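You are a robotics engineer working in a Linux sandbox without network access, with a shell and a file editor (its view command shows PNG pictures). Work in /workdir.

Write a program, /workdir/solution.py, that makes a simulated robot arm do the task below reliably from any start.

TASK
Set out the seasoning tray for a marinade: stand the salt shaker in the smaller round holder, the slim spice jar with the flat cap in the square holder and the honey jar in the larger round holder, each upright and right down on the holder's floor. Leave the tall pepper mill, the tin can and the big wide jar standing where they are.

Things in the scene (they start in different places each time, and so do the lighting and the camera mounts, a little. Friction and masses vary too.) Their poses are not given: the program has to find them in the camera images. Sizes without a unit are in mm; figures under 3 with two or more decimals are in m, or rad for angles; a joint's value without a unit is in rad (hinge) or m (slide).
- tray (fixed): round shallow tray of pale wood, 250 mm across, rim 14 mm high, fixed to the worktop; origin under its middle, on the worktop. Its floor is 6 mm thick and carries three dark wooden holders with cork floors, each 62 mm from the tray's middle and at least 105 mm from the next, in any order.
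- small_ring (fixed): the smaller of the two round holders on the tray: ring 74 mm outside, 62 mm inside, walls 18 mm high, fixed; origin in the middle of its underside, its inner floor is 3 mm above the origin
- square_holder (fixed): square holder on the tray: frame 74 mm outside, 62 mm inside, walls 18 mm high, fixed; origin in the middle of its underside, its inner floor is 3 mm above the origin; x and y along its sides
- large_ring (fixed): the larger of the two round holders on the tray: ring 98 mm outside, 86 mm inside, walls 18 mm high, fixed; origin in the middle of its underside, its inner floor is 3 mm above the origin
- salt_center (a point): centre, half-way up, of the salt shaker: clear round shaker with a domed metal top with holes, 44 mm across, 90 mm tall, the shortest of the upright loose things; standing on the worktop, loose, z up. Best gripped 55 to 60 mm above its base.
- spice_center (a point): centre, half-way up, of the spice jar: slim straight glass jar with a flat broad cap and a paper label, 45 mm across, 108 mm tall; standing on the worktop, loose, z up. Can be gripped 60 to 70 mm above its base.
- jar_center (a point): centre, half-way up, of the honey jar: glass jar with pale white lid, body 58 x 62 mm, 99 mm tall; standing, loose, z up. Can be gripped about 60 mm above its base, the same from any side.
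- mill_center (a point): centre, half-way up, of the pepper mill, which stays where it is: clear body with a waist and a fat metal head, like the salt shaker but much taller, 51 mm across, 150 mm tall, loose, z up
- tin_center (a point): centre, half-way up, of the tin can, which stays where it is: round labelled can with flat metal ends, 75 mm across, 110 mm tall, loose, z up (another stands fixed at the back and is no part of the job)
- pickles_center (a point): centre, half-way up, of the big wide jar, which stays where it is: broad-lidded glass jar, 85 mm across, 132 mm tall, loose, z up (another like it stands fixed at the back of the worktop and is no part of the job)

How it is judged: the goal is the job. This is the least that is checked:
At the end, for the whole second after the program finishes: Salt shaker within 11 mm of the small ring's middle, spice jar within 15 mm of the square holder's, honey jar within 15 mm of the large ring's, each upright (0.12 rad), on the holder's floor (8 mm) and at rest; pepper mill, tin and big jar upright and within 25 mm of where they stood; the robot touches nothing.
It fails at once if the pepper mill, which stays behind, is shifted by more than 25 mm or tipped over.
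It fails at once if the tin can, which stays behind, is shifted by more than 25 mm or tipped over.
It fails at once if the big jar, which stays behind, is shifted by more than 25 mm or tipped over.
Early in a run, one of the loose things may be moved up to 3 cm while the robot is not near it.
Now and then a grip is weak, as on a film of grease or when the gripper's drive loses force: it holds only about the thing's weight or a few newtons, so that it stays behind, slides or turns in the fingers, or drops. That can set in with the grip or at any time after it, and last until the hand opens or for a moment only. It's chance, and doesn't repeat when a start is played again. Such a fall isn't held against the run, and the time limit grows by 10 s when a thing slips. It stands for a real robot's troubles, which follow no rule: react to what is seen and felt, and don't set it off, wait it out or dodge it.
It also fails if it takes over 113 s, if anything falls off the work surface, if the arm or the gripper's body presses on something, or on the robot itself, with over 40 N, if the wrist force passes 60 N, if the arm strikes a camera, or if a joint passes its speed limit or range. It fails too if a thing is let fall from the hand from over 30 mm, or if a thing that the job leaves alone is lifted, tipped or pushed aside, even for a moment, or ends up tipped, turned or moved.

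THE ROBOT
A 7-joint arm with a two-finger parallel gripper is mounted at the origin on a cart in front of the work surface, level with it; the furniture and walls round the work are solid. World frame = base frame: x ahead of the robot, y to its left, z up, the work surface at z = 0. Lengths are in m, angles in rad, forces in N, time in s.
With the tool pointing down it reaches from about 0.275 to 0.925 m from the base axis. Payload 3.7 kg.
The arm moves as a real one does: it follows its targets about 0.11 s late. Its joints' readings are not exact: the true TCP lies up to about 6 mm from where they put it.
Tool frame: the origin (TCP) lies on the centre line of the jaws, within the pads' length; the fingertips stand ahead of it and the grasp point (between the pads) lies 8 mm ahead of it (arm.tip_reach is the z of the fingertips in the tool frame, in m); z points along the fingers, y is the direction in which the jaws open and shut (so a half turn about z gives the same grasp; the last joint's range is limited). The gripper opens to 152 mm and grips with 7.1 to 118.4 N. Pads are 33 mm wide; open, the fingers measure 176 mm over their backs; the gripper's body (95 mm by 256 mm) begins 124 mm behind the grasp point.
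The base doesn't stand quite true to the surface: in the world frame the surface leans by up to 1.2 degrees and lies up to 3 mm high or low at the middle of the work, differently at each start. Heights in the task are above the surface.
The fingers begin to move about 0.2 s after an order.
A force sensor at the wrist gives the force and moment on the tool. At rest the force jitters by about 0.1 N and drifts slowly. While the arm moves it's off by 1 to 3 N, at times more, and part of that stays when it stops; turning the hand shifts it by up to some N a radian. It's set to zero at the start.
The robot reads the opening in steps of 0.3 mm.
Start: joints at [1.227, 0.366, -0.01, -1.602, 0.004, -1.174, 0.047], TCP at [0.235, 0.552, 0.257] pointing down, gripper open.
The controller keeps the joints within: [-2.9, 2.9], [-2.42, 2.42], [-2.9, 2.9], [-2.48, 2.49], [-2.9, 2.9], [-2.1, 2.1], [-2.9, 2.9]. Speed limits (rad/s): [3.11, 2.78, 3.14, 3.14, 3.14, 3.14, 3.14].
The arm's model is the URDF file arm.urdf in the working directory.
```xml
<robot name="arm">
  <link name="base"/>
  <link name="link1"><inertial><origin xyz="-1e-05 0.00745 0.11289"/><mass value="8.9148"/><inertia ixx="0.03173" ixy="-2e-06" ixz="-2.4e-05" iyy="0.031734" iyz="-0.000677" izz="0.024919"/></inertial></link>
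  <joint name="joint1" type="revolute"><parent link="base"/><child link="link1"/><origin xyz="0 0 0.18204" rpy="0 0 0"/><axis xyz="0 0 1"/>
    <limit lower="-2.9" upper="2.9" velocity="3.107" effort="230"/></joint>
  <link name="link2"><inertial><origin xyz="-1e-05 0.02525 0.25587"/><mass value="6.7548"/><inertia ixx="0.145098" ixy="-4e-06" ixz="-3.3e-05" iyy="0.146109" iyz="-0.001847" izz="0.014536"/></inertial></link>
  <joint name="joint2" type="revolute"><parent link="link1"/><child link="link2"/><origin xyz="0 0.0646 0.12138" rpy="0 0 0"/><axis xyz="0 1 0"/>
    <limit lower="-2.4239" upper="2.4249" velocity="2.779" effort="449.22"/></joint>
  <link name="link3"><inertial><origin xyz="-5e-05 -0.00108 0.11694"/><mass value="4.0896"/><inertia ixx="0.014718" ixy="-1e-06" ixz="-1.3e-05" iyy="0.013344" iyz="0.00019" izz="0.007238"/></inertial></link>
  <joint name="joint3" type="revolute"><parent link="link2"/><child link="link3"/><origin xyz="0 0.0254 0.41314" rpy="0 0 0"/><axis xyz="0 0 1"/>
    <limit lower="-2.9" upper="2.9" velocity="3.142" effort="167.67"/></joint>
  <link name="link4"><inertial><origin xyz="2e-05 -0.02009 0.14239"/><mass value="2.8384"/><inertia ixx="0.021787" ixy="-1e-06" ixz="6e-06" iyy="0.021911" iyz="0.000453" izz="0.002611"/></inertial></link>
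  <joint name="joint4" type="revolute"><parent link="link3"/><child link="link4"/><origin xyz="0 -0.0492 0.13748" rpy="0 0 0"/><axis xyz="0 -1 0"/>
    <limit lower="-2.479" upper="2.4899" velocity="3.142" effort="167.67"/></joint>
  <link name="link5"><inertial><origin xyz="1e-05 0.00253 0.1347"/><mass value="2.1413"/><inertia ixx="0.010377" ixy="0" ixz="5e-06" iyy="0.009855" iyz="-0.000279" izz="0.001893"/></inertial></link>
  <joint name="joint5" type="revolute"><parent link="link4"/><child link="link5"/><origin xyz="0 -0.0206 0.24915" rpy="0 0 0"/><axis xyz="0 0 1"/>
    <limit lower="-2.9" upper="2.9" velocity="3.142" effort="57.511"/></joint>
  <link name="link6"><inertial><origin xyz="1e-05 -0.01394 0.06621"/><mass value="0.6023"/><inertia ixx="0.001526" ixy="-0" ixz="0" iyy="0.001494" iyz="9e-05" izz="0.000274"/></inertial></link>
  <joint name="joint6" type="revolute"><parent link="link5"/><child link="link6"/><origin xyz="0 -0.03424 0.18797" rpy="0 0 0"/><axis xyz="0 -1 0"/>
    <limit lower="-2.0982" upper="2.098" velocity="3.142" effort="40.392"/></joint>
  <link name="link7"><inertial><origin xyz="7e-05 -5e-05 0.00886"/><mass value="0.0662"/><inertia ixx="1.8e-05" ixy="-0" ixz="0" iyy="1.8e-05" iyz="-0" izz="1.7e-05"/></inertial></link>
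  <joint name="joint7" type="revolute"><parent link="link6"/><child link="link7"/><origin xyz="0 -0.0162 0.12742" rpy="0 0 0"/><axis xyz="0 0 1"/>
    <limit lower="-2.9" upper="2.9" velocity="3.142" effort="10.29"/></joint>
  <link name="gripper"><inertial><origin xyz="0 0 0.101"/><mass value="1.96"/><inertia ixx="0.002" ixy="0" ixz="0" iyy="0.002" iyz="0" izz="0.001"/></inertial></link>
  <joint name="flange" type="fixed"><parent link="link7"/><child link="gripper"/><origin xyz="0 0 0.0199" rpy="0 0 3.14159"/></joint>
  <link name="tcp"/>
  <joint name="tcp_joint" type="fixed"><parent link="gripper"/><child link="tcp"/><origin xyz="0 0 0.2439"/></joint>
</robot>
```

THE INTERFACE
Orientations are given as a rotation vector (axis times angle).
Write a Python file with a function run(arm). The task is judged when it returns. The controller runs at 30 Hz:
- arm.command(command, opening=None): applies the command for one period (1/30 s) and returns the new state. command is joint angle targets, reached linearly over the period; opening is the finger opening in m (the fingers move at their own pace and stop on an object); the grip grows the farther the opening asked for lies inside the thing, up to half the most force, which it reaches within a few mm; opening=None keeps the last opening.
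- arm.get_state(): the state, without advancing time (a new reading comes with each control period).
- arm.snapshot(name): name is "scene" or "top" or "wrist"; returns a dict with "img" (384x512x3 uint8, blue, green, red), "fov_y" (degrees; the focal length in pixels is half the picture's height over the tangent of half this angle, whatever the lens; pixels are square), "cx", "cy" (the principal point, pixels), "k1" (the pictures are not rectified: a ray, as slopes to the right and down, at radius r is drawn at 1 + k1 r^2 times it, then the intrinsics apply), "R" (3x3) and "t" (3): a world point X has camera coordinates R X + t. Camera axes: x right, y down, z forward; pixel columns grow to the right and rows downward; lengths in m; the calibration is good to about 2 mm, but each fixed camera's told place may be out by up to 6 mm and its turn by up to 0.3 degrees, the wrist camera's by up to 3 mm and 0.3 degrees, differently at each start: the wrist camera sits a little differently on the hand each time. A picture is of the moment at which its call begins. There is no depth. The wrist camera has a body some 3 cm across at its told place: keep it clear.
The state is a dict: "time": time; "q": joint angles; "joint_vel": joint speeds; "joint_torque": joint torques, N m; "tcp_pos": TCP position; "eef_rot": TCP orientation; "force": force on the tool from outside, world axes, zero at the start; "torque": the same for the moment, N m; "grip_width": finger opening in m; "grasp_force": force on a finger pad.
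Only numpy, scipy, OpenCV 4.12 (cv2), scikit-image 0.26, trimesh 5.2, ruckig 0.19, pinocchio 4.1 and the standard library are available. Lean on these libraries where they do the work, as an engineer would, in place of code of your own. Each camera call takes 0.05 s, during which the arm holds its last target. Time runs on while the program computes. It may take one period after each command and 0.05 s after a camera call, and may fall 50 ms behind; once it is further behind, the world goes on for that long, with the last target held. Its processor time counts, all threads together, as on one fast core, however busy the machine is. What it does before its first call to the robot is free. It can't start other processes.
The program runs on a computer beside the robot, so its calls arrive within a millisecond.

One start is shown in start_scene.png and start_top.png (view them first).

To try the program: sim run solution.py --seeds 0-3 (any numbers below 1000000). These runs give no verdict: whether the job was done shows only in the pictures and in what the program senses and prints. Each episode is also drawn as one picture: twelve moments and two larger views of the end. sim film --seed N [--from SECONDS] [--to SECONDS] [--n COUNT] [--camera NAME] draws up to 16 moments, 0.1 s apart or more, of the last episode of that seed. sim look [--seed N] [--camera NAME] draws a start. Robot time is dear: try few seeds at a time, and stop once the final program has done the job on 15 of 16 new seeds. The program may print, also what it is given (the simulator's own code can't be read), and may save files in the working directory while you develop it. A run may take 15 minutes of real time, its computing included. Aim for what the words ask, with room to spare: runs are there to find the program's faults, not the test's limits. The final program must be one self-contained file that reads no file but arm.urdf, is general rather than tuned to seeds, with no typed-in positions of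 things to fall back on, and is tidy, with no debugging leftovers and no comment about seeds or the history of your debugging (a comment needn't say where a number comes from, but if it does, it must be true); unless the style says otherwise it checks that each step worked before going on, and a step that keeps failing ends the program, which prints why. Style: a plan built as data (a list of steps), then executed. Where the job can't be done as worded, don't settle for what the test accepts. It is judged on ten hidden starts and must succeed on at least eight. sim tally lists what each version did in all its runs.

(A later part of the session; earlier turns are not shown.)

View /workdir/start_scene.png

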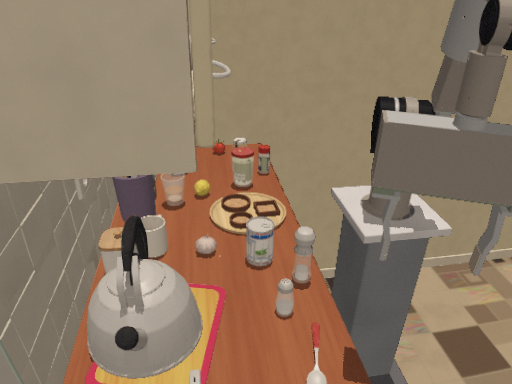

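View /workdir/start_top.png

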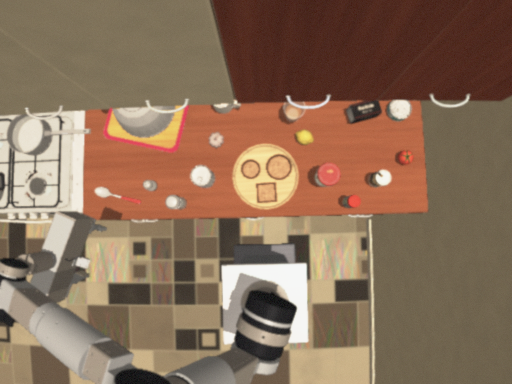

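```bash
cd /workdir; cat > solution.py <<'E'
"""Set out the seasoning tray: salt shaker, spice jar and honey jar into their holders.

The top camera finds the worktop and the tray. The wrist camera then surveys the worktop, and every
thing and holder is placed by fitting its known outline to colour edges. Things are carried low and
round the obstacles, watched in the hand, so that one that slips only settles on its base.
The job is a list of steps (build_plan) run by execute().
"""
import itertools
from dataclasses import dataclass, field, replace

import cv2
import numpy as np
import pinocchio as pin
import ruckig
from scipy import ndimage
from scipy.spatial.transform import Rotation
from skimage.feature import peak_local_max
from skimage.graph import MCP_Geometric

cv2.setNumThreads(1)

# Robot (m, rad, s, N). A hand pose is (x, y, z, yaw, lean) of the grasp point; a positive lean
# swings the wrist back towards the robot, about the jaw axis.
DT = 1 / 30
JOINT_LIMITS = np.array([2.9, 2.42, 2.9, 2.48, 2.9, 2.1, 2.9]) - 0.02
JOINT_SPEED = 2.2
GRASP_AHEAD = 0.008
FULL_OPENING = 0.152
FINGER_HALF_WIDTH, FINGER_THICKNESS = 0.0165, 0.012
BODY_HALF_SIZE, BODY_BEHIND = (0.0475, 0.128), 0.124
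WRIST_BEHIND = 0.399            # from the grasp point to joint 6
SHOULDER_HEIGHT = 0.303
WRIST_MIN_REACH = 0.365         # from the shoulder; the elbow nears its limit inside this
WRIST_MAX_X = 0.51              # keeps the wrist clear of the wall cupboards' handles

# Motion
LOOK_LEAN = np.radians(12)      # the wrist camera then looks almost straight down
SURVEY_HEIGHT, LOOK_HEIGHT = 0.27, 0.19
FREE_SPEED, CARRY_SPEED, TOUCH_SPEED = 0.5, 0.15, 0.012
CARRY_HEIGHT = 0.012            # of a carried thing's base over whatever is beneath it
SIDE_MARGIN = 0.012
JAW_PLAY = 0.028                # opening beyond the thing's width
SQUEEZE = 0.014
TOUCH_FORCE, BUMP_FORCE = 4.0, 15.0

# Tray
TRAY_RADIUS, TRAY_RIM, TRAY_FLOOR = 0.125, 0.014, 0.006
HOLDER_ORBIT, HOLDER_WALL = 0.062, 0.006
HOLDER_FLOOR, HOLDER_TOP = TRAY_FLOOR + 0.003, TRAY_FLOOR + 0.018

# Colour contrasts, as weights on (log R/G, log G/B), which shadows hardly change. Each is scaled
# so that the step into the thing is about 1.
PALE, RED, PALE_WOOD, DARK_WOOD = (-1.0, -1.2), (1.0, -1.4), (-2.6, 0.0), (4.5, 0.0)

GOOD_FIT = 0.5
MAX_TRIES = 4


class StepFailed(Exception):
    """A step's check did not pass; the message says why."""


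# ---------------------------------------------------------------- shapes

def circle(count):
    angle = np.arange(count) * 2 * np.pi / count
    return np.c_[np.cos(angle), np.sin(angle)]


def turn(yaw):
    return np.array([[np.cos(yaw), -np.sin(yaw)], [np.sin(yaw), np.cos(yaw)]])


@dataclass(eq=False)
class Shape:
    """An upright round or square body, given by its (height, half width) at a few levels."""
    levels: list
    colour: tuple
    square: bool = False

    def outline(self, pos, yaw, eye):
        """Points of the silhouette seen from eye, and their level, outward normals."""
        if self.square:
            normals = np.repeat(circle(4), 9, axis=0)
            unit = normals + np.tile(np.linspace(-0.8, 0.8, 9), 4)[:, None] * normals[:, ::-1]
        else:
            unit = normals = circle(48)
        heights, radii = np.array(self.levels).T
        points = np.vstack([np.c_[pos[:2] + r * unit @ turn(yaw).T, np.full(len(unit), pos[2] + z)]
                            for z, r in self.levels])
        along = (pos[2] + heights[:, None] - eye[2]) / (points[:, 2] - eye[2])
        crossing = (eye[:2] + along[..., None] * (points[:, :2] - eye[:2]) - pos[:2]) @ turn(yaw)
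        reach = np.linalg.norm(crossing, ord=np.inf if self.square else 2, axis=2)
        keep = (reach > radii[:, None] - 1e-4).all(axis=0)
        return points[keep], np.tile(normals @ turn(yaw).T, (len(radii), 1))[keep]


def shape_mm(levels, colour, square=False):
    return Shape([(z / 1000, r / 1000) for z, r in levels], colour, square)


@dataclass(eq=False)
class Holder:
    name: str
    radius: float
    square: bool = False
    pos: np.ndarray = None      # on the worktop, under the holder's middle
    yaw: float = 0.0

    @property
    def shape(self):
        return Shape([(TRAY_FLOOR, self.radius), (HOLDER_TOP, self.radius)], DARK_WOOD, self.square)


@dataclass(eq=False)
class Thing:
    name: str
    radius: float
    height: float
    head: tuple                 # (height, radius) of the lid or top, where it is widest
    shape: Shape                # the part that stands out by its colour
    holder: Holder = None
    grip_height: float = None
    pos: np.ndarray = None      # middle of the base


TRAY = Shape([(0.0, TRAY_RADIUS), (TRAY_RIM, TRAY_RADIUS)], PALE_WOOD)


def catalogue():
    return [
        Thing("salt shaker", 0.022, 0.090, (0.074, 0.017),
              shape_mm([(6, 19.5), (18, 20.5), (32, 20.5), (64, 17), (74, 17), (82, 13.5), (87, 8)], PALE),
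              Holder("small ring", 0.037), 0.057),
        Thing("spice jar", 0.0225, 0.108, (0.100, 0.0225),
              shape_mm([(90, 22.5), (107, 22.5)], RED),
              Holder("square holder", 0.037, square=True), 0.065),
        Thing("honey jar", 0.031, 0.099, (0.094, 0.0275),
              shape_mm([(8, 28), (30, 29), (50, 29), (70, 29), (85, 27.5), (98, 27.5)], PALE),
              Holder("large ring", 0.049), 0.060),
        Thing("pepper mill", 0.0255, 0.150, (0.128, 0.025),
              shape_mm([(6, 21), (30, 19), (92, 22), (118, 24), (128, 25.5), (138, 24), (148, 19)], PALE)),
        Thing("tin can", 0.0375, 0.110, (0.108, 0.0375),
              shape_mm([(2, 37.5), (38, 37.5), (74, 37.5), (109, 37.5)], PALE)),
        Thing("big jar", 0.0425, 0.132, (0.126, 0.042),
              shape_mm([(120, 42), (131, 42)], RED)),
    ]


# ---------------------------------------------------------------- vision

class View:
    """A picture as colour ratios, with its camera model and the pixels that the hand hides."""

    def __init__(self, shot):
        self.R, self.t = np.array(shot["R"]), np.array(shot["t"])
        self.focal = shot["img"].shape[0] / 2 / np.tan(np.radians(shot["fov_y"]) / 2)
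        self.centre, self.k1 = np.array([shot["cx"], shot["cy"]]), shot["k1"]
        self.hidden = np.zeros(shot["img"].shape[:2], np.uint8)
        self.load(shot)

    def load(self, shot):
        log = np.log(cv2.GaussianBlur(shot["img"].astype(np.float32), (0, 0), 0.7) + 3)
        self.chroma = np.dstack([log[..., 2] - log[..., 1], log[..., 1] - log[..., 0]])

    @property
    def eye(self):
        return -self.R.T @ self.t

    def project(self, points):
        cam = points @ self.R.T + self.t
        slope = np.clip(cam[..., :2] / np.maximum(cam[..., 2:], 1e-3), -1.3, 1.3)
        bend = 1 + self.k1 * (slope ** 2).sum(-1, keepdims=True)
        return (slope * bend * self.focal + self.centre).astype(np.float32)

    def sample(self, points):
        """Colour ratios at a 2-D array of world points; NaN where they can't be seen."""
        pixels = self.project(points)
        chroma = cv2.remap(self.chroma, pixels, None, cv2.INTER_LINEAR, borderMode=cv2.BORDER_REPLICATE)
        chroma[cv2.remap(self.hidden, pixels, None, cv2.INTER_NEAREST, borderValue=1) > 0] = np.nan
        return chroma

    def cover(self, points):
        """Mask of the pixels within the convex hull of the points."""
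        hull = cv2.convexHull(np.round(self.project(points)).astype(np.int32))
        return cv2.fillConvexPoly(np.zeros_like(self.hidden), hull, 1)


class Grid:
    """A level raster over the world; rows run along x."""

    def __init__(self, x_range, y_range, step):
        self.step = step
        self.xy = np.dstack(np.meshgrid(np.arange(*x_range, step), np.arange(*y_range, step), indexing="ij"))

    def at(self, z):
        return np.dstack([self.xy, np.full(self.xy.shape[:2], z)])

    def cell(self, xy):
        index = np.round((xy[:2] - self.xy[0, 0]) / self.step).astype(int)
        return tuple(np.clip(index, 0, np.array(self.xy.shape[:2]) - 1))


def find_discs(views, grid, z, radius, colour, count):
    """The count places at height z that look most like a disc of that radius in all the views."""
    size = int((radius + 0.012) / grid.step)
    distance = np.hypot(*np.mgrid[-size:size + 1, -size:size + 1]) * grid.step - radius
    bands = [((distance > a) & (distance < b)).astype(np.float32) for a, b in ((-0.012, 0), (0, 0.012))]
    total, weight = 0, 0
    for view in views:
        value = view.sample(grid.at(z)) @ np.float32(colour)
        seen = np.isfinite(value).astype(np.float32)
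        shares = [cv2.filter2D(seen, -1, b / b.sum()) for b in bands]
        inner, outer = [cv2.filter2D(np.nan_to_num(value), -1, b / b.sum()) / np.maximum(s, 1e-3)
                        for b, s in zip(bands, shares)]
        usable = np.minimum(*shares) > 0.7
        total, weight = total + usable * (inner - outer), weight + usable
    peaks = peak_local_max(total / (weight + 0.5), min_distance=int(0.02 / grid.step),
                           num_peaks=count, exclude_border=False)
    return [grid.xy[tuple(p)] for p in peaks]


def find_edges(view, points, normals, colour, span):
    """Per point: how far along its normal the best colour edge lies, and how strong it is."""
    step = 0.0005
    offsets = np.arange(-span - 0.002, span + 0.002 + step / 2, step)
    lines = points[:, None] + offsets[:, None] * np.c_[normals, np.zeros(len(normals))][:, None]
    value = view.sample(lines) @ np.float32(colour)
    seen = np.isfinite(value).all(axis=1)
    value = np.nan_to_num(value)
    drop = value[:, :-8] - value[:, 8:]
    slope = -ndimage.gaussian_filter1d(value, 1.5, axis=1, order=1, mode="nearest")[:, 4:-4]
    best = slope.argmax(axis=1)
    return offsets[4:-4][best], np.clip(drop[np.arange(len(best)), best] / 0.5, 0, 1), seen


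@dataclass
class Fit:
    pos: np.ndarray
    yaw: float
    score: float                # share of the outline in view that lies on a clear edge
    views: float                # how many whole outlines' worth was in view


def fit_shape(views, shape, pos, yaw=0.0, z_play=0.0, spans=(0.010, 0.006, 0.004, 0.003)):
    """Slide the shape (and raise it, by about z_play at most) until its outline meets the edges."""
    pos, z_start = np.array(pos, float), pos[2]
    for span in spans:
        rows, gaps, strengths, in_view = [], [], [], 0.0
        for view in views:
            points, normals = shape.outline(pos, yaw, view.eye)
            gap, strength, seen = find_edges(view, points, normals, shape.colour, span)
            ray, arm = points - view.eye, points[:, :2] - pos[:2]
            rise = -(normals * ray[:, :2]).sum(axis=1) / ray[:, 2]
            spin = arm[:, 0] * normals[:, 1] - arm[:, 1] * normals[:, 0]
            rows.append(np.c_[normals, rise, spin, np.ones(len(gap))][seen])
            gaps.append(gap[seen])
            strengths.append(strength[seen])
            in_view += seen.mean()
        if in_view < 0.3:
            return Fit(pos, yaw, 0.0, in_view)
        rows, gaps, strengths = np.vstack(rows), np.concatenate(gaps), np.concatenate(strengths)
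        # Unknowns: x, y, z, yaw and a common swelling of the outline.
        prior = (0.003 / np.array([0.05, 0.05, z_play + 1e-6, 0.5, 0.0004])) ** 2
        pull = prior * [0, 0, z_start - pos[2], 0, 0]
        change = np.zeros(5)
        for scale in np.geomspace(span, span / 4, 5):
            weight = strengths ** 2 / (1 + ((gaps - rows @ change) / scale) ** 2) ** 2
            change = np.linalg.solve(rows.T * weight @ rows + np.diag(prior), rows.T * weight @ gaps + pull)
        pos, yaw = pos + change[:3], yaw + change[3]
    misses = gaps - rows[:, :4] @ change[:4]
    return Fit(pos, yaw, float(np.mean(strengths * np.exp(-(misses / 0.002) ** 2))), in_view)


def search_shape(views, thing, around, radius, z_play=0.0):
    """The best fit of the thing within about radius of a base position."""
    grid = Grid(around[0] + np.array([-1, 1]) * (radius + 0.05),
                around[1] + np.array([-1, 1]) * (radius + 0.05), 0.002)
    spots = find_discs(views, grid, around[2] + thing.head[0], thing.head[1], thing.shape.colour, 4)
    starts = [around] + [np.r_[xy, around[2]] for xy in spots if np.linalg.norm(xy - around[:2]) < radius]
    return max((fit_shape(views, thing.shape, s, z_play=z_play) for s in starts), key=lambda f: f.score)


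class Scene:
    """What is known of the worktop and all that stands on it."""

    def __init__(self):
        self.things = catalogue()
        self.movers = [t for t in self.things if t.holder]
        self.tray = self.front = self.ends = None
        self.plane = np.zeros(3)
        self.clutter = []       # (x, y, radius, height) of anything else on the worktop

    def surface(self, xy):
        return self.plane @ [1, xy[0], xy[1]]

    def find_worktop(self, top):
        grid = Grid((0.2, 0.8), (-0.9, 0.9), 0.004)
        spots = find_discs([top], grid, TRAY_RIM, TRAY_RADIUS, PALE_WOOD, 5)
        fits = [fit_shape([top], TRAY, np.r_[xy, 0], spans=(0.015, 0.008)) for xy in spots]
        best = max(fits, key=lambda f: f.score)
        if best.score < 0.2:
            raise StepFailed("the top camera shows no tray")
        self.tray = best.pos
        chroma = top.sample(grid.at(0))
        patches, _ = ndimage.label(np.linalg.norm(chroma - self.wood_colour([top]), axis=2) < 0.15)
        wood = grid.xy[patches == np.bincount(patches[patches > 0]).argmax()]
        wood = wood[wood[:, 0] < self.tray[0] + TRAY_RADIUS]
        self.front = np.percentile(wood[:, 0], 0.5)
        self.ends = np.percentile(wood[:, 1], [0.2, 99.8])

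    def wood_colour(self, views):
        ring = np.c_[self.tray[:2] + (TRAY_RADIUS + 0.02) * circle(90), np.zeros(90)]
        return np.nanmedian(np.vstack([v.sample(ring[None])[0] for v in views]), axis=0)

    def work_grid(self, step):
        return Grid((self.front, self.tray[0] + TRAY_RADIUS + 0.05), self.ends, step)

    def find_things(self, views):
        """Tell the things apart by how well each outline fits, and the surface by their heights."""
        grid, options = self.work_grid(0.002), []
        for thing in self.things:
            spots = find_discs(views, grid, *thing.head, thing.shape.colour, 5)
            fits = [fit_shape(views, thing.shape, np.r_[xy, 0], z_play=0.01) for xy in spots]
            fits = [f for f in fits if f.score > GOOD_FIT and f.views > 1.2 and abs(f.pos[2]) < 0.025]
            if not fits:
                raise StepFailed(f"the {thing.name} is not to be seen")
            options.append(fits)
        choices = [c for c in itertools.product(*options)
                   if all(np.linalg.norm(a.pos - b.pos) > 0.04 for a, b in itertools.combinations(c, 2))]
        if not choices:
            raise StepFailed("the things can't be told apart")
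        fits = max(choices, key=lambda c: sum(f.score for f in c))
        self.tray = fit_shape(views, TRAY, self.tray, z_play=0.01, spans=(0.02, 0.01, 0.005, 0.003)).pos
        feet = np.array([f.pos for f in fits] + [self.tray] * 2)
        rows = np.c_[np.ones(len(feet)), feet[:, :2]]
        self.plane = np.linalg.solve(rows.T @ rows + np.diag([0, 0.02, 0.02]), rows.T @ feet[:, 2])
        for thing, fit in zip(self.things, fits):
            thing.pos = np.r_[fit.pos[:2], self.surface(fit.pos)]
        return fits

    def find_clutter(self, views):
        """Cover with upright cylinders whatever else is not bare wood, taking it as tall as wide."""
        grid, wood = self.work_grid(0.002), self.wood_colour(views)
        points = grid.at(0.015)
        points[..., 2] += self.plane[0] + grid.xy @ self.plane[1:]
        bare = np.linalg.norm(grid.xy - self.tray[:2], axis=2) < TRAY_RADIUS + 0.015
        odd = np.zeros_like(bare)
        for view in views:
            known = view.hidden.copy()
            for thing in self.things:
                rim = (thing.radius + 0.006) * circle(24)
                known |= view.cover(thing.pos + np.vstack([np.c_[rim, np.full(24, z)] for z in (0, thing.height)]))
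            difference = np.linalg.norm(view.sample(points) - wood, axis=2)
            bare |= difference < 0.22
            odd |= (difference >= 0.22) & (cv2.remap(known, view.project(points), None, cv2.INTER_NEAREST) == 0)
        depth = ndimage.distance_transform_edt(odd & ~bare & (grid.xy[..., 0] > self.front + 0.015)) * grid.step
        self.clutter = []
        while depth.max() > 0.003:
            radius, middle = depth.max(), grid.xy[np.unravel_index(depth.argmax(), depth.shape)]
            self.clutter.append((*middle, radius + 0.003, max(2.4 * radius - 0.004, 0.012)))
            depth[np.linalg.norm(grid.xy - middle, axis=2) < 1.25 * radius + 0.002] = 0

    def find_holders(self, view):
        base = np.r_[self.tray[:2], self.surface(self.tray)]
        self.tray = fit_shape([view], TRAY, base).pos
        for holder in (t.holder for t in self.movers):
            shape, guesses = holder.shape, []
            for xy in self.tray[:2] + HOLDER_ORBIT * circle(90):
                pos = np.r_[xy, self.surface(xy)]
                for yaw in np.arange(0, np.pi / 2, 0.13) if holder.square else [0.0]:
                    points, normals = shape.outline(pos, yaw, view.eye)
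                    across = np.c_[normals, np.zeros(len(normals))] * 0.0035
                    inner, outer = view.sample(np.stack([points - across, points + across])) @ shape.colour
                    guesses.append((np.nan_to_num(np.clip(inner - outer, -0.6, 0.6)).mean(), pos, yaw))
            guesses.sort(key=lambda g: -g[0])
            fit = max((fit_shape([view], shape, pos, yaw, spans=(0.005, 0.003, 0.003))
                       for _, pos, yaw in guesses[:6]), key=lambda f: f.score)
            if fit.score < GOOD_FIT or abs(np.linalg.norm(fit.pos[:2] - self.tray[:2]) - HOLDER_ORBIT) > 0.006:
                raise StepFailed(f"the {holder.name} is not to be seen")
            holder.pos, holder.yaw = fit.pos, fit.yaw
        for a, b in itertools.combinations(self.movers, 2):
            if np.linalg.norm(a.holder.pos - b.holder.pos) < 0.095:
                raise StepFailed("the holders can't be told apart")

    def refresh(self, view, skip=None):
        """Follow any thing in view that has been moved since it was last seen."""
        for thing in self.things:
            if thing is skip or not np.isfinite(view.sample((thing.pos + [0, 0, thing.head[0]])[None, None])).all():
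                continue
            fit = search_shape([view], thing, thing.pos, 0.04)
            shift = np.linalg.norm(fit.pos - thing.pos)
            if fit.score > GOOD_FIT and fit.views > 0.5 and 0.005 < shift < 0.045:
                print(f"the {thing.name} has moved by {1000 * shift:.0f} mm")
                thing.pos = fit.pos

    def obstacles(self, moving, placed=()):
        """Cylinders (x, y, radius, height) to keep clear of, with placed things put in their holders."""
        posts = list(self.clutter)
        for thing in self.things:
            if thing is not moving:
                pos = thing.holder.pos if thing in placed else thing.pos
                posts.append((*pos[:2], thing.radius, thing.height + HOLDER_FLOOR * (thing in self.movers)))
        return np.array(posts)


# ---------------------------------------------------------------- routes

@dataclass
class Route:
    cost: float
    yaw: float
    lean: float
    path: np.ndarray            # x, y and the height of the thing's base over the worktop


def finger_gap(xy, post, thing, opening, yaw, lean):
    """Level distance from a cylinder to the fingers when the grasp point is over xy."""
    local = (post[:2] - xy) @ turn(yaw)
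    sway = max(post[3] - thing.grip_height, 0) * np.tan(lean) / 2
    local[..., 0] += sway
    half = [FINGER_HALF_WIDTH + 0.004 + sway, opening / 2 + FINGER_THICKNESS + 0.002]
    return np.linalg.norm(np.maximum(np.abs(local) - half, 0), axis=-1) - post[2]


def needed_height(scene, xy, thing, posts, yaw, lean):
    """How high the thing's base must be to pass at xy, and how cramped it is there."""
    on_tray = np.linalg.norm(xy - scene.tray[:2], axis=-1) < TRAY_RADIUS + thing.radius + 0.005
    height = np.where(on_tray, HOLDER_TOP + 0.009, CARRY_HEIGHT)
    cramped = np.zeros_like(height)
    for post in posts:
        gap = np.linalg.norm(xy - post[:2], axis=-1) - post[2] - thing.radius
        height = np.maximum(height, (gap < SIDE_MARGIN) * (post[3] + CARRY_HEIGHT))
        over_tips = post[3] - (thing.grip_height - 0.015)
        if over_tips > 0:
            tips = finger_gap(xy, post, thing, 2 * thing.radius, yaw, lean)
            height = np.maximum(height, (tips < SIDE_MARGIN) * (over_tips + CARRY_HEIGHT))
            cramped = np.maximum(cramped, np.clip(1 - np.minimum(gap, tips) / 0.04, 0, 1))
    return height, cramped


def reachable(scene, xy, thing, yaw, lean):
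    """Where the arm can hold the thing: over the worktop and clear of cupboards and end wall."""
    back = np.sin(lean) * turn(yaw)[:, 0]
    wrist = xy - WRIST_BEHIND * back
    rise = thing.grip_height + WRIST_BEHIND * np.cos(lean) - SHOULDER_HEIGHT
    body = np.abs(turn(yaw)[1]) @ BODY_HALF_SIZE + max(back[1], 0) * 2 * BODY_BEHIND
    return ((wrist[..., 0] < WRIST_MAX_X)
            & (np.hypot(np.linalg.norm(wrist, axis=-1), rise) > WRIST_MIN_REACH)
            & (xy[..., 0] > scene.front + thing.radius)
            & (xy[..., 1] - body > scene.ends[0] + 0.008))


def route_for(scene, thing, posts, yaw, lean):
    """The lowest, roomiest way to the holder with the hand held so, or None."""
    start, goal = thing.pos[:2], thing.holder.pos[:2]
    room = min(finger_gap(xy, p, thing, 2 * thing.radius + JAW_PLAY, yaw, lean)
               for xy in (start, goal) for p in posts if p[3] > thing.grip_height - 0.02)
    if room < 0.004 or not reachable(scene, np.array([start, goal]), thing, yaw, lean).all():
        return None
    low, high = sorted([start[1], goal[1]])
    grid = Grid((scene.front, WRIST_MAX_X + 0.11), (low - 0.1, high + 0.1), 0.004)
    posts = posts[(posts[:, 1] > low - 0.25) & (posts[:, 1] < high + 0.25)]
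    height, cramped = needed_height(scene, grid.xy, thing, posts, yaw, lean)
    near_edge = np.clip(1 - (grid.xy[..., 0] - scene.front - thing.radius) / 0.04, 0, 1)
    cost = 1 + 60 * (ndimage.maximum_filter(height, 2) - CARRY_HEIGHT) + 2 * cramped ** 2 + 6 * near_edge
    cost[~reachable(scene, grid.xy, thing, yaw, lean)] = 1000
    search = MCP_Geometric(cost)
    total = search.find_costs([grid.cell(start)], [grid.cell(goal)])[0][grid.cell(goal)] * grid.step
    cells = [grid.xy[c] for c in search.traceback(grid.cell(goal))]
    path = ndimage.gaussian_filter1d(np.array([start] * 9 + cells[1:-1] + [goal] * 9), 2, axis=0, mode="nearest")
    height, _ = needed_height(scene, path, thing, posts, yaw, lean)
    run = np.r_[0, np.cumsum(np.linalg.norm(np.diff(path, axis=0), axis=1))]
    ramped = (height - np.maximum(np.abs(run - run[:, None]) - 0.008, 0)).max(axis=1)
    total += 30 * max(0.025 - room, 0) + 0.1 * abs(yaw) + 0.2 * lean
    return Route(total, yaw, lean, np.c_[path, ndimage.gaussian_filter1d(ramped, 1, mode="nearest")])


def best_route(scene, thing, placed=(), yaws=(0, -20, 20, -40, 40, -60, 60), leans=(5, 10, 15)):
    posts = scene.obstacles(thing, placed)
    routes = [route_for(scene, thing, posts, *np.radians(pair)) for pair in itertools.product(yaws, leans)]
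    return min(filter(None, routes), key=lambda r: r.cost, default=None)


def best_order(scene):
    """The order of the three things that keeps their routes lowest and shortest."""
    costs = {}
    for order in itertools.permutations(scene.movers):
        for i, thing in enumerate(order):
            key = (thing, frozenset(order[:i]))
            if key not in costs:
                route = best_route(scene, thing, order[:i], yaws=(0, -30, 30), leans=(10,))
                costs[key] = route.cost if route else 10.0
    return min(itertools.permutations(scene.movers),
               key=lambda order: sum(costs[t, frozenset(order[:i])] for i, t in enumerate(order)))


# ---------------------------------------------------------------- robot

def hand_rotation(yaw, lean):
    return Rotation.from_euler("ZYX", [yaw, -lean, np.pi]).as_matrix()


def box(*ranges):
    return np.array(list(itertools.product(*ranges)))


class Robot:
    """Cartesian motion, the gripper and the wrist camera."""

    def __init__(self, arm):
        self.arm = arm
        self.model = pin.buildModelFromUrdf("arm.urdf")
        self.data, self.tcp = self.model.createData(), self.model.getFrameId("tcp")
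        self.state = arm.get_state()
        self.q, self.opening = np.array(self.state["q"]), FULL_OPENING
        self.trim = np.zeros(3)
        self.camera_shift = np.zeros(3)
        rotation = self.rotation()
        self.pose = np.r_[self.point(), np.arctan2(rotation[1, 0], rotation[0, 0]), 0.0]
        shot = arm.snapshot("wrist")
        self.camera_mount = rotation.T @ (View(shot).eye - self.state["tcp_pos"])

    def rotation(self):
        return Rotation.from_rotvec(self.state["eef_rot"]).as_matrix()

    def point(self):
        """The grasp point, by the joints' readings."""
        return self.state["tcp_pos"] + GRASP_AHEAD * self.rotation()[:, 2]

    def solve(self, pose):
        """Joint angles for the pose, near the present ones, with the elbow kept over the arm."""
        rotation = hand_rotation(*pose[3:])
        target, q = pose[:3] - GRASP_AHEAD * rotation[:, 2], self.q.copy()
        drift = np.zeros(7)
        drift[[2, 4]] = -q[[2, 4]] * min(0.04, 8 * np.abs(pose - self.pose).max())
        for _ in range(3):
            jacobian = pin.computeFrameJacobian(self.model, self.data, q, self.tcp, pin.LOCAL_WORLD_ALIGNED)
            frame = pin.updateFramePlacement(self.model, self.data, self.tcp)
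            error = np.r_[target - frame.translation, pin.log3(rotation @ frame.rotation.T)] - jacobian @ drift
            q += drift + jacobian.T @ np.linalg.solve(jacobian @ jacobian.T + 1e-6 * np.eye(6), error)
            drift[:] = 0
        if (np.abs(q) > JOINT_LIMITS).any():
            raise StepFailed("the hand can't reach that far")
        return q

    def tick(self, pose):
        """Command the pose, over more than one period if the joints need it."""
        q = self.solve(pose)
        periods = 1 + int(np.abs(q - self.q).max() / (JOINT_SPEED * DT))
        for between in np.linspace(self.q, q, periods + 1)[1:]:
            self.state = self.arm.command(between, self.opening)
        self.q, self.pose = q, np.array(pose)

    def wait(self, seconds):
        for _ in range(round(seconds / DT)):
            self.tick(self.pose)

    def follow(self, poses, speed, stop=None):
        """Go along the poses, braking early if stop() comes true. True if the end was reached."""
        poses = np.vstack([self.pose, poses])
        run = np.r_[0, np.cumsum(np.linalg.norm(np.diff(poses, axis=0) * [1, 1, 1, 0.25, 0.4], axis=1) + 1e-9)]
        generator, wish, out = ruckig.Ruckig(1, DT), ruckig.InputParameter(1), ruckig.OutputParameter(1)
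        wish.target_position, wish.max_velocity = [run[-1]], [speed]
        wish.max_acceleration, wish.max_jerk = [max(3 * speed, 0.5)], [8.0]
        stopped, result = False, ruckig.Result.Working
        while result == ruckig.Result.Working:
            result = generator.update(wish, out)
            out.pass_to_input(wish)
            self.tick(np.array([np.interp(out.new_position[0], run, column) for column in poses.T]))
            if stop and not stopped and stop():
                stopped = True
                wish.control_interface = ruckig.ControlInterface.Velocity
                wish.max_acceleration, wish.max_jerk = [2.0], [30.0]
        return not stopped

    def move(self, pose, speed=FREE_SPEED, stop=None):
        return self.follow([pose], speed, stop)

    def move_z(self, z, speed=FREE_SPEED, stop=None):
        return self.move(np.r_[self.pose[:2], z, self.pose[3:]], speed, stop)

    def line_up(self, point):
        """Take out the servos' small lasting error, so that the grasp point reads as point."""
        for _ in range(2):
            self.wait(0.2)
            error = point - self.point()
            if np.abs(error).max() < 0.0007:
                break
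            self.move(self.pose + np.r_[np.clip(error, -0.004, 0.004), 0, 0], 0.05)

    def force_watch(self, limit):
        """A test that comes true when the wrist force has changed by limit from now."""
        rest = np.array(self.state["force"])
        return lambda: np.linalg.norm(self.state["force"] - rest) > limit

    def set_jaws(self, opening):
        """Order the opening and wait until the fingers have come to rest."""
        self.opening = opening
        self.wait(0.3)
        for _ in range(20):
            before = self.state["grip_width"]
            self.wait(0.1)
            if abs(self.state["grip_width"] - before) < 0.0005:
                break

    def pose_to_view(self, xy, z):
        """The hand pose at height z that puts the wrist camera over xy."""
        rotation = hand_rotation(0, LOOK_LEAN)
        offset = rotation @ (self.camera_mount - [0, 0, GRASP_AHEAD])
        return np.r_[xy[:2] - offset[:2], z, 0, LOOK_LEAN]

    def view(self):
        """A wrist picture, corrected for the camera's mount, with the hand masked out."""
        view, rotation = View(self.arm.snapshot("wrist")), self.rotation()
        origin = view.eye - rotation @ self.camera_mount
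        view.t = view.t - view.R @ rotation @ self.camera_shift
        half, tip, root = self.state["grip_width"] / 2, self.arm.tip_reach, GRASP_AHEAD - BODY_BEHIND
        parts = [box((-0.02, 0.023), (s * (half - 0.003), s * (half + 0.02)), (tip + 0.003, root)) for s in (-1, 1)]
        parts.append(box((-0.05, BODY_HALF_SIZE[0] + 0.003), np.linspace(-0.12, 0.12, 9), (root,)))
        for part in parts:
            view.hidden |= view.cover(origin + part @ rotation.T)
        view.hand = (origin, rotation, half)
        return view

    def calibrate_camera(self, views):
        """Find how far the camera sits from its told place by where it shows the fingertips."""
        origin, rotation, half = views[0].hand
        hand = View.__new__(View)
        hand.__dict__.update(views[0].__dict__)
        hand.R, hand.t = views[0].R @ rotation, views[0].R @ origin + views[0].t
        hand.chroma = np.max([v.chroma for v in views], axis=0)
        hand.hidden = np.zeros_like(hand.hidden)
        fit = fit_shape([hand], Fingertips(half, self.arm.tip_reach), np.zeros(3), z_play=0.003)
        if fit.score < GOOD_FIT or np.linalg.norm(fit.pos) > 0.01:
            raise StepFailed("the wrist camera does not show the fingertips")
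        self.camera_shift = self.camera_shift - fit.pos
        for view in views:
            view.t = view.t + view.R @ view.hand[1] @ fit.pos
        return fit


@dataclass
class Fingertips:
    """The inner and front edges of the open fingers' tips, in the tool frame."""
    half_opening: float
    reach: float
    colour: tuple = PALE

    def outline(self, pos, yaw, eye):
        points, normals = [], []
        for side in (-1, 1):
            for x in np.linspace(-0.011, 0.011, 12):
                points.append([x, side * self.half_opening, self.reach])
                normals.append([0, -side])
            for y in np.linspace(0.003, 0.007, 8):
                points.append([FINGER_HALF_WIDTH, side * (self.half_opening + y), self.reach])
                normals.append([1, 0])
        return pos + points, np.array(normals, float)


# ---------------------------------------------------------------- steps

class Job:
    """The steps of the plan. Each checks its own result and raises StepFailed if it is wrong."""

    def __init__(self, arm):
        self.robot, self.scene = Robot(arm), Scene()
        self.route = None
        self.hold = None

    def look(self, xy, z=LOOK_HEIGHT):
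        robot = self.robot
        robot.opening = FULL_OPENING
        pose = robot.pose_to_view(xy, z + self.scene.surface(xy))
        pose[0] = np.clip(pose[0], 0.33, WRIST_MAX_X + 0.04)
        pose[1] = max(pose[1], self.scene.ends[0] + BODY_HALF_SIZE[1] + 0.03)
        robot.move(pose)
        robot.wait(0.35)
        return robot.view()

    def find_worktop(self):
        self.scene.find_worktop(View(self.robot.arm.snapshot("top")))

    def survey(self):
        scene = self.scene
        stations = np.linspace(scene.ends[0] + 0.18, scene.ends[1] - 0.22, 6)
        if self.robot.pose[1] > stations.mean():
            stations = stations[::-1]
        views = [self.look(np.array([scene.front + 0.05, y]), SURVEY_HEIGHT) for y in stations]
        self.robot.calibrate_camera(views)
        scene.find_things(views)
        scene.find_clutter(views)

    def find_holders(self):
        view = self.look(self.scene.tray - [0.03, 0, 0])
        self.scene.find_holders(view)
        self.scene.refresh(view)

    def sight(self, thing):
        """Check the way, place the thing exactly from straight above and plan its route."""
        scene = self.scene
        if np.linalg.norm(thing.pos - thing.holder.pos) > 0.25:
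            scene.refresh(self.look(np.array([scene.front + 0.08, 0.55 * thing.pos[1] + 0.45 * scene.tray[1]])))
        for _ in range(2):
            view = self.look(thing.pos)
            fit = search_shape([view], thing, thing.pos, 0.06)
            if fit.score < GOOD_FIT:
                raise StepFailed(f"the {thing.name} is not seen standing upright")
            shift, thing.pos = np.linalg.norm(fit.pos - thing.pos), fit.pos
            if shift < 0.015:
                break
        scene.refresh(view, skip=thing)
        self.route = best_route(scene, thing)
        if self.route is None:
            raise StepFailed(f"there is no room for the hand round the {thing.name}")

    def grasp(self, thing):
        robot, route = self.robot, self.route
        point = thing.pos + [0, 0, thing.grip_height]
        robot.opening = 2 * thing.radius + JAW_PLAY
        robot.move(np.r_[point[:2], robot.pose[2], route.yaw, route.lean])
        robot.wait(0.2)
        if not robot.move_z(point[2], 0.15, robot.force_watch(BUMP_FORCE)):
            raise StepFailed(f"the hand met something on its way down to the {thing.name}")
        robot.line_up(point)
        robot.set_jaws(2 * thing.radius - SQUEEZE - 0.006)
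        self.hold = Hold(robot, thing)
        if abs(robot.state["grip_width"] - 2 * thing.radius) > 0.012 or robot.state["grasp_force"] < 0.1:
            raise StepFailed(f"the fingers did not close on the {thing.name}")

    def carry(self, thing):
        robot, route, hold = self.robot, self.route, self.hold
        bumped = robot.force_watch(BUMP_FORCE)
        path = route.path.copy()
        path[:, 2] += [self.scene.surface(p) for p in path]
        poses = np.c_[path + hold.offset, np.tile([route.yaw, route.lean], (len(path), 1))]
        poses[0, 2] = max(poses[0, 2], robot.pose[2] + CARRY_HEIGHT)
        for part in (poses[:1], poses[1:]):
            arrived = robot.follow(part, CARRY_SPEED, lambda: bumped() or hold.slipping())
            robot.wait(0.15)
            if not arrived or hold.slipping(look=True):
                raise StepFailed(f"the {thing.name} " + ("met something" if bumped() else "slipped"))

    def set_down(self, thing):
        robot, hold = self.robot, self.hold
        seat = thing.holder.pos + [0, 0, HOLDER_FLOOR] + hold.offset
        robot.line_up(np.r_[seat[:2], robot.point()[2]])
        self.lower(seat[2])
        height = robot.point()[2] - seat[2]
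        print(f"the {thing.name} touched down {1000 * height:+.1f} mm from where expected")
        self.let_go()

    def verify(self, thing):
        holder = thing.holder
        seat = holder.pos + [0, 0, HOLDER_FLOOR]
        view = self.look(seat)
        fit = search_shape([view], thing, seat, 0.05)
        miss = np.linalg.norm(fit.pos - seat)
        print(f"the {thing.name} stands {1000 * miss:.1f} mm from the middle of the {holder.name} {fit.score:.2f}")
        if fit.score < GOOD_FIT:
            raise StepFailed(f"the {thing.name} is not seen standing in the {holder.name}")
        thing.pos = fit.pos
        if miss > holder.radius - HOLDER_WALL - thing.radius:
            raise StepFailed(f"the {thing.name} is not in the middle of the {holder.name}")

    def lower(self, z):
        """Lower the held thing until it bears on something, expected with the grasp point at z."""
        robot = self.robot
        touched = robot.force_watch(TOUCH_FORCE)
        if robot.move_z(min(z + 0.006, robot.pose[2]), 0.03, touched):
            robot.move_z(z - 0.008, TOUCH_SPEED, touched)
        robot.wait(0.1)

    def let_go(self):
        robot, hold = self.robot, self.hold
        hold.thing.pos = robot.point() - hold.offset
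        robot.set_jaws(2 * hold.thing.radius + JAW_PLAY - 0.006)
        self.hold = None
        self.rise()

    def rise(self):
        robot = self.robot
        robot.move_z(max(robot.pose[2], self.scene.surface(robot.pose) + LOOK_HEIGHT), 0.3)

    def make_safe(self):
        """After a failed step: stand down whatever is in the hand and lift the hand clear."""
        if self.hold:
            thing = self.hold.thing
            self.lower(self.scene.surface(self.robot.pose) + self.hold.offset[2] + 0.008)
            self.let_go()
            thing.pos[2] = self.scene.surface(thing.pos)
        self.rise()


class Hold:
    """A thing in the hand, and the watch on whether it stays as it was gripped."""

    def __init__(self, robot, thing):
        self.robot, self.thing = robot, thing
        self.offset = robot.point() - thing.pos
        self.width, self.force = robot.state["grip_width"], robot.state["grasp_force"]
        self.view = robot.view()
        self.view.hidden[:] = 0
        self.seen = fit_shape([self.view], thing.shape, thing.pos)
        self.next_look = robot.state["time"]

    def slipping(self, look=False):
        state = self.robot.state
        if abs(state["grip_width"] - self.width) > 0.002 or state["grasp_force"] < 0.4 * self.force:
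            return True
        if not look and state["time"] < self.next_look:
            return False
        self.next_look = state["time"] + 0.25
        self.view.load(self.robot.arm.snapshot("wrist"))
        fit = fit_shape([self.view], self.thing.shape, self.seen.pos, spans=(0.005, 0.003))
        return np.linalg.norm(fit.pos - self.seen.pos) > 0.003


# ---------------------------------------------------------------- plan

@dataclass(frozen=True)
class Step:
    action: str                 # a method of Job
    thing: Thing = None
    back: int = 0               # how many steps to go back after a failure

    def __str__(self):
        return self.action.replace("_", " ") + (f": {self.thing.name}" if self.thing else "")


LOOK_ROUND = [Step("find_worktop"), Step("survey"), Step("find_holders")]


def build_plan(order):
    return [Step(action, thing, back) for thing in order
            for back, action in enumerate(["sight", "grasp", "carry", "set_down", "verify"])]


def execute(job, plan):
    """Run the steps, going back after a failure. False if one of them keeps failing."""
    failures, index = [0] * len(plan), 0
    while index < len(plan):
        step = plan[index]
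        print(f"{job.robot.state['time']:5.1f} s  {step}")
        try:
            getattr(job, step.action)(*filter(None, [step.thing]))
            index += 1
        except StepFailed as reason:
            failures[index] += 1
            print(f"{job.robot.state['time']:5.1f} s  failed: {reason}")
            job.make_safe()
            if failures[index] == MAX_TRIES:
                print(f"Giving up after {MAX_TRIES} tries at '{step}': {reason}")
                return False
            index -= step.back
    return True


def run(arm):
    job = Job(arm)
    if execute(job, LOOK_ROUND) and execute(job, build_plan(best_order(job.scene))):
        print("The tray is set out.")
E
cat > dev/off0.py <<'E'
import sys,glob,os,pickle,time; sys.path.insert(0,'.')
from solution import *
np.set_printoptions(precision=4,suppress=True)
class A:
    tip_reach=.019
    def get_state(s): return s.d['state']
    def snapshot(s,n): return s.d[n]
out=[]
for f in sorted(glob.glob('data/survey*'),key=os.path.getmtime):
    D=pickle.load(open(f,'rb')); a=A(); a.d=D[0]; r=Robot(a); sc=Scene(); t=time.time()
    sc.find_worktop(View(D[0]['top'])); print(sc.tray,sc.front,sc.ends,time.time()-t)
    V=[]
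    for d in D[1:]: a.d=d; r.state=d['state']; V.append(r.view())
    print(r.calibrate_camera(V))
    for th in sc.things:
        print(th.name)
        for xy in find_discs(V,sc.work_grid(.002),*th.head,th.shape.colour,5):
            F=fit_shape(V,th.shape,np.r_[xy,0],z_play=.01); print('   ',F.pos,round(F.score,2),round(F.views,1))
    t=time.time();sc.find_things(V);print(sc.plane,sc.tray,time.time()-t); sc.find_clutter(V); print(np.array(sc.clutter),time.time()-t)
    sc.find_holders(V[2]); print([(m.holder.pos,fit_shape([V[2]],m.holder.shape,m.holder.pos,m.holder.yaw,spans=(.003,)).score) for m in sc.movers],time.time()-t)
    print([m.name for m in best_order(sc)],time.time()-t); best_route(sc,sc.movers[0]); print(time.time()-t)
    for v,d in list(zip(V,D[1:]))[1:4]:
        im=d['wrist']['img'].copy(); im[v.hidden>0]//=2; im=cv2.resize(im,None,fx=1.3,fy=1.3)
        for o in sc.things+[m.holder for m in sc.movers]:
            for p in v.project(o.shape.outline(o.pos,getattr(o,'yaw',0),v.eye)[0]): cv2.circle(im,tuple(np.round(p*1.3).astype(int)),0,(0,255,0),-1)
        out.append(im)
cv2.imwrite('/tmp/a.png',np.hstack([np.vstack(out[:3]),np.vstack(out[3:])]))
E
python3 dev/off0.py
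```

View /tmp/a.png

```text
[ 0.4817 -0.0184  0.    ] 0.33600000000000013 [-0.632  0.708] 0.041753292083740234
Fit(pos=array([-0.0016,  0.001 , -0.0006]), yaw=np.float64(-0.009264691682094421), score=0.9858864012779378, views=np.float64(1.0))
salt shaker
    [0.4656 0.4424 0.0062] 0.32 1.9
    [ 0.4421  0.6047 -0.    ] 0.5 0.5
    [ 0.6649 -0.3709  0.0005] 0.12 1.2
    [0.6622 0.483  0.0012] 0.14 1.3
    [ 0.6565 -0.5147 -0.0004] 0.08 1.5
spice jar
    [ 0.6342  0.5545 -0.    ] 0.43 0.7
    [ 0.5907  0.4958 -0.0002] 0.12 1.7
    [0.5846 0.3261 0.0016] 0.19 2.0
    [ 0.5768  0.4395 -0.0005] 0.12 2.0
    [0.6252 0.3102 0.0023] 0.19 1.5
honey jar
    [0.4739 0.226  0.0073] 0.67 2.3
    [ 0.6725 -0.5118  0.    ] 0.06 1.0
    [0.4738 0.438  0.0021] 0.18 1.9
    [ 0.4938 -0.2202  0.0054] 0.29 2.5
    [ 0.6736 -0.351   0.0002] 0.03 1.1
pepper mill
    [ 0.4745  0.2297 -0.018 ] 0.39 2.4
    [ 0.6715 -0.1028 -0.0002] 0.1 1.4
    [ 0.4973 -0.2295 -0.0171] 0.19 2.6
    [ 0.4677  0.4307 -0.014 ] 0.2 1.9
    [ 0.583   0.2258 -0.0008] 0.1 2.7
tin can
    [ 0.4828 -0.2275  0.0035] 0.85 2.2
    [ 0.6558  0.4697 -0.0001] 0.09 1.2
    [0.4647 0.2336 0.0015] 0.42 1.7
    [0.6604 0.4482 0.0004] 0.11 1.1
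    [ 0.6549 -0.4921  0.    ] 0.04 1.1
big jar
    [ 0.4697 -0.4224 -0.005 ] 0.73 1.5
    [0.5985 0.2975 0.    ] 0.11 1.5
    [ 0.5564  0.4663 -0.0002] 0.1 1.7
    [ 0.5617  0.4877 -0.0002] 0.1 1.5
    [0.5624 0.5235 0.    ] 0.09 1.3
Traceback (most recent call last):
  File "/workdir/dev/off0.py", line 19, in <module>
    t=time.time();sc.find_things(V);print(sc.plane,sc.tray,time.time()-t); sc.find_clutter(V); print(np.array(sc.clutter),time.time()-t)
                  ~~~~~~~~~~~~~~^^^
  File "/workdir/solution.py", line 327, in find_things
    raise StepFailed(f"the {thing.name} is not to be seen")
solution.StepFailed: the salt shaker is not to be seen
```

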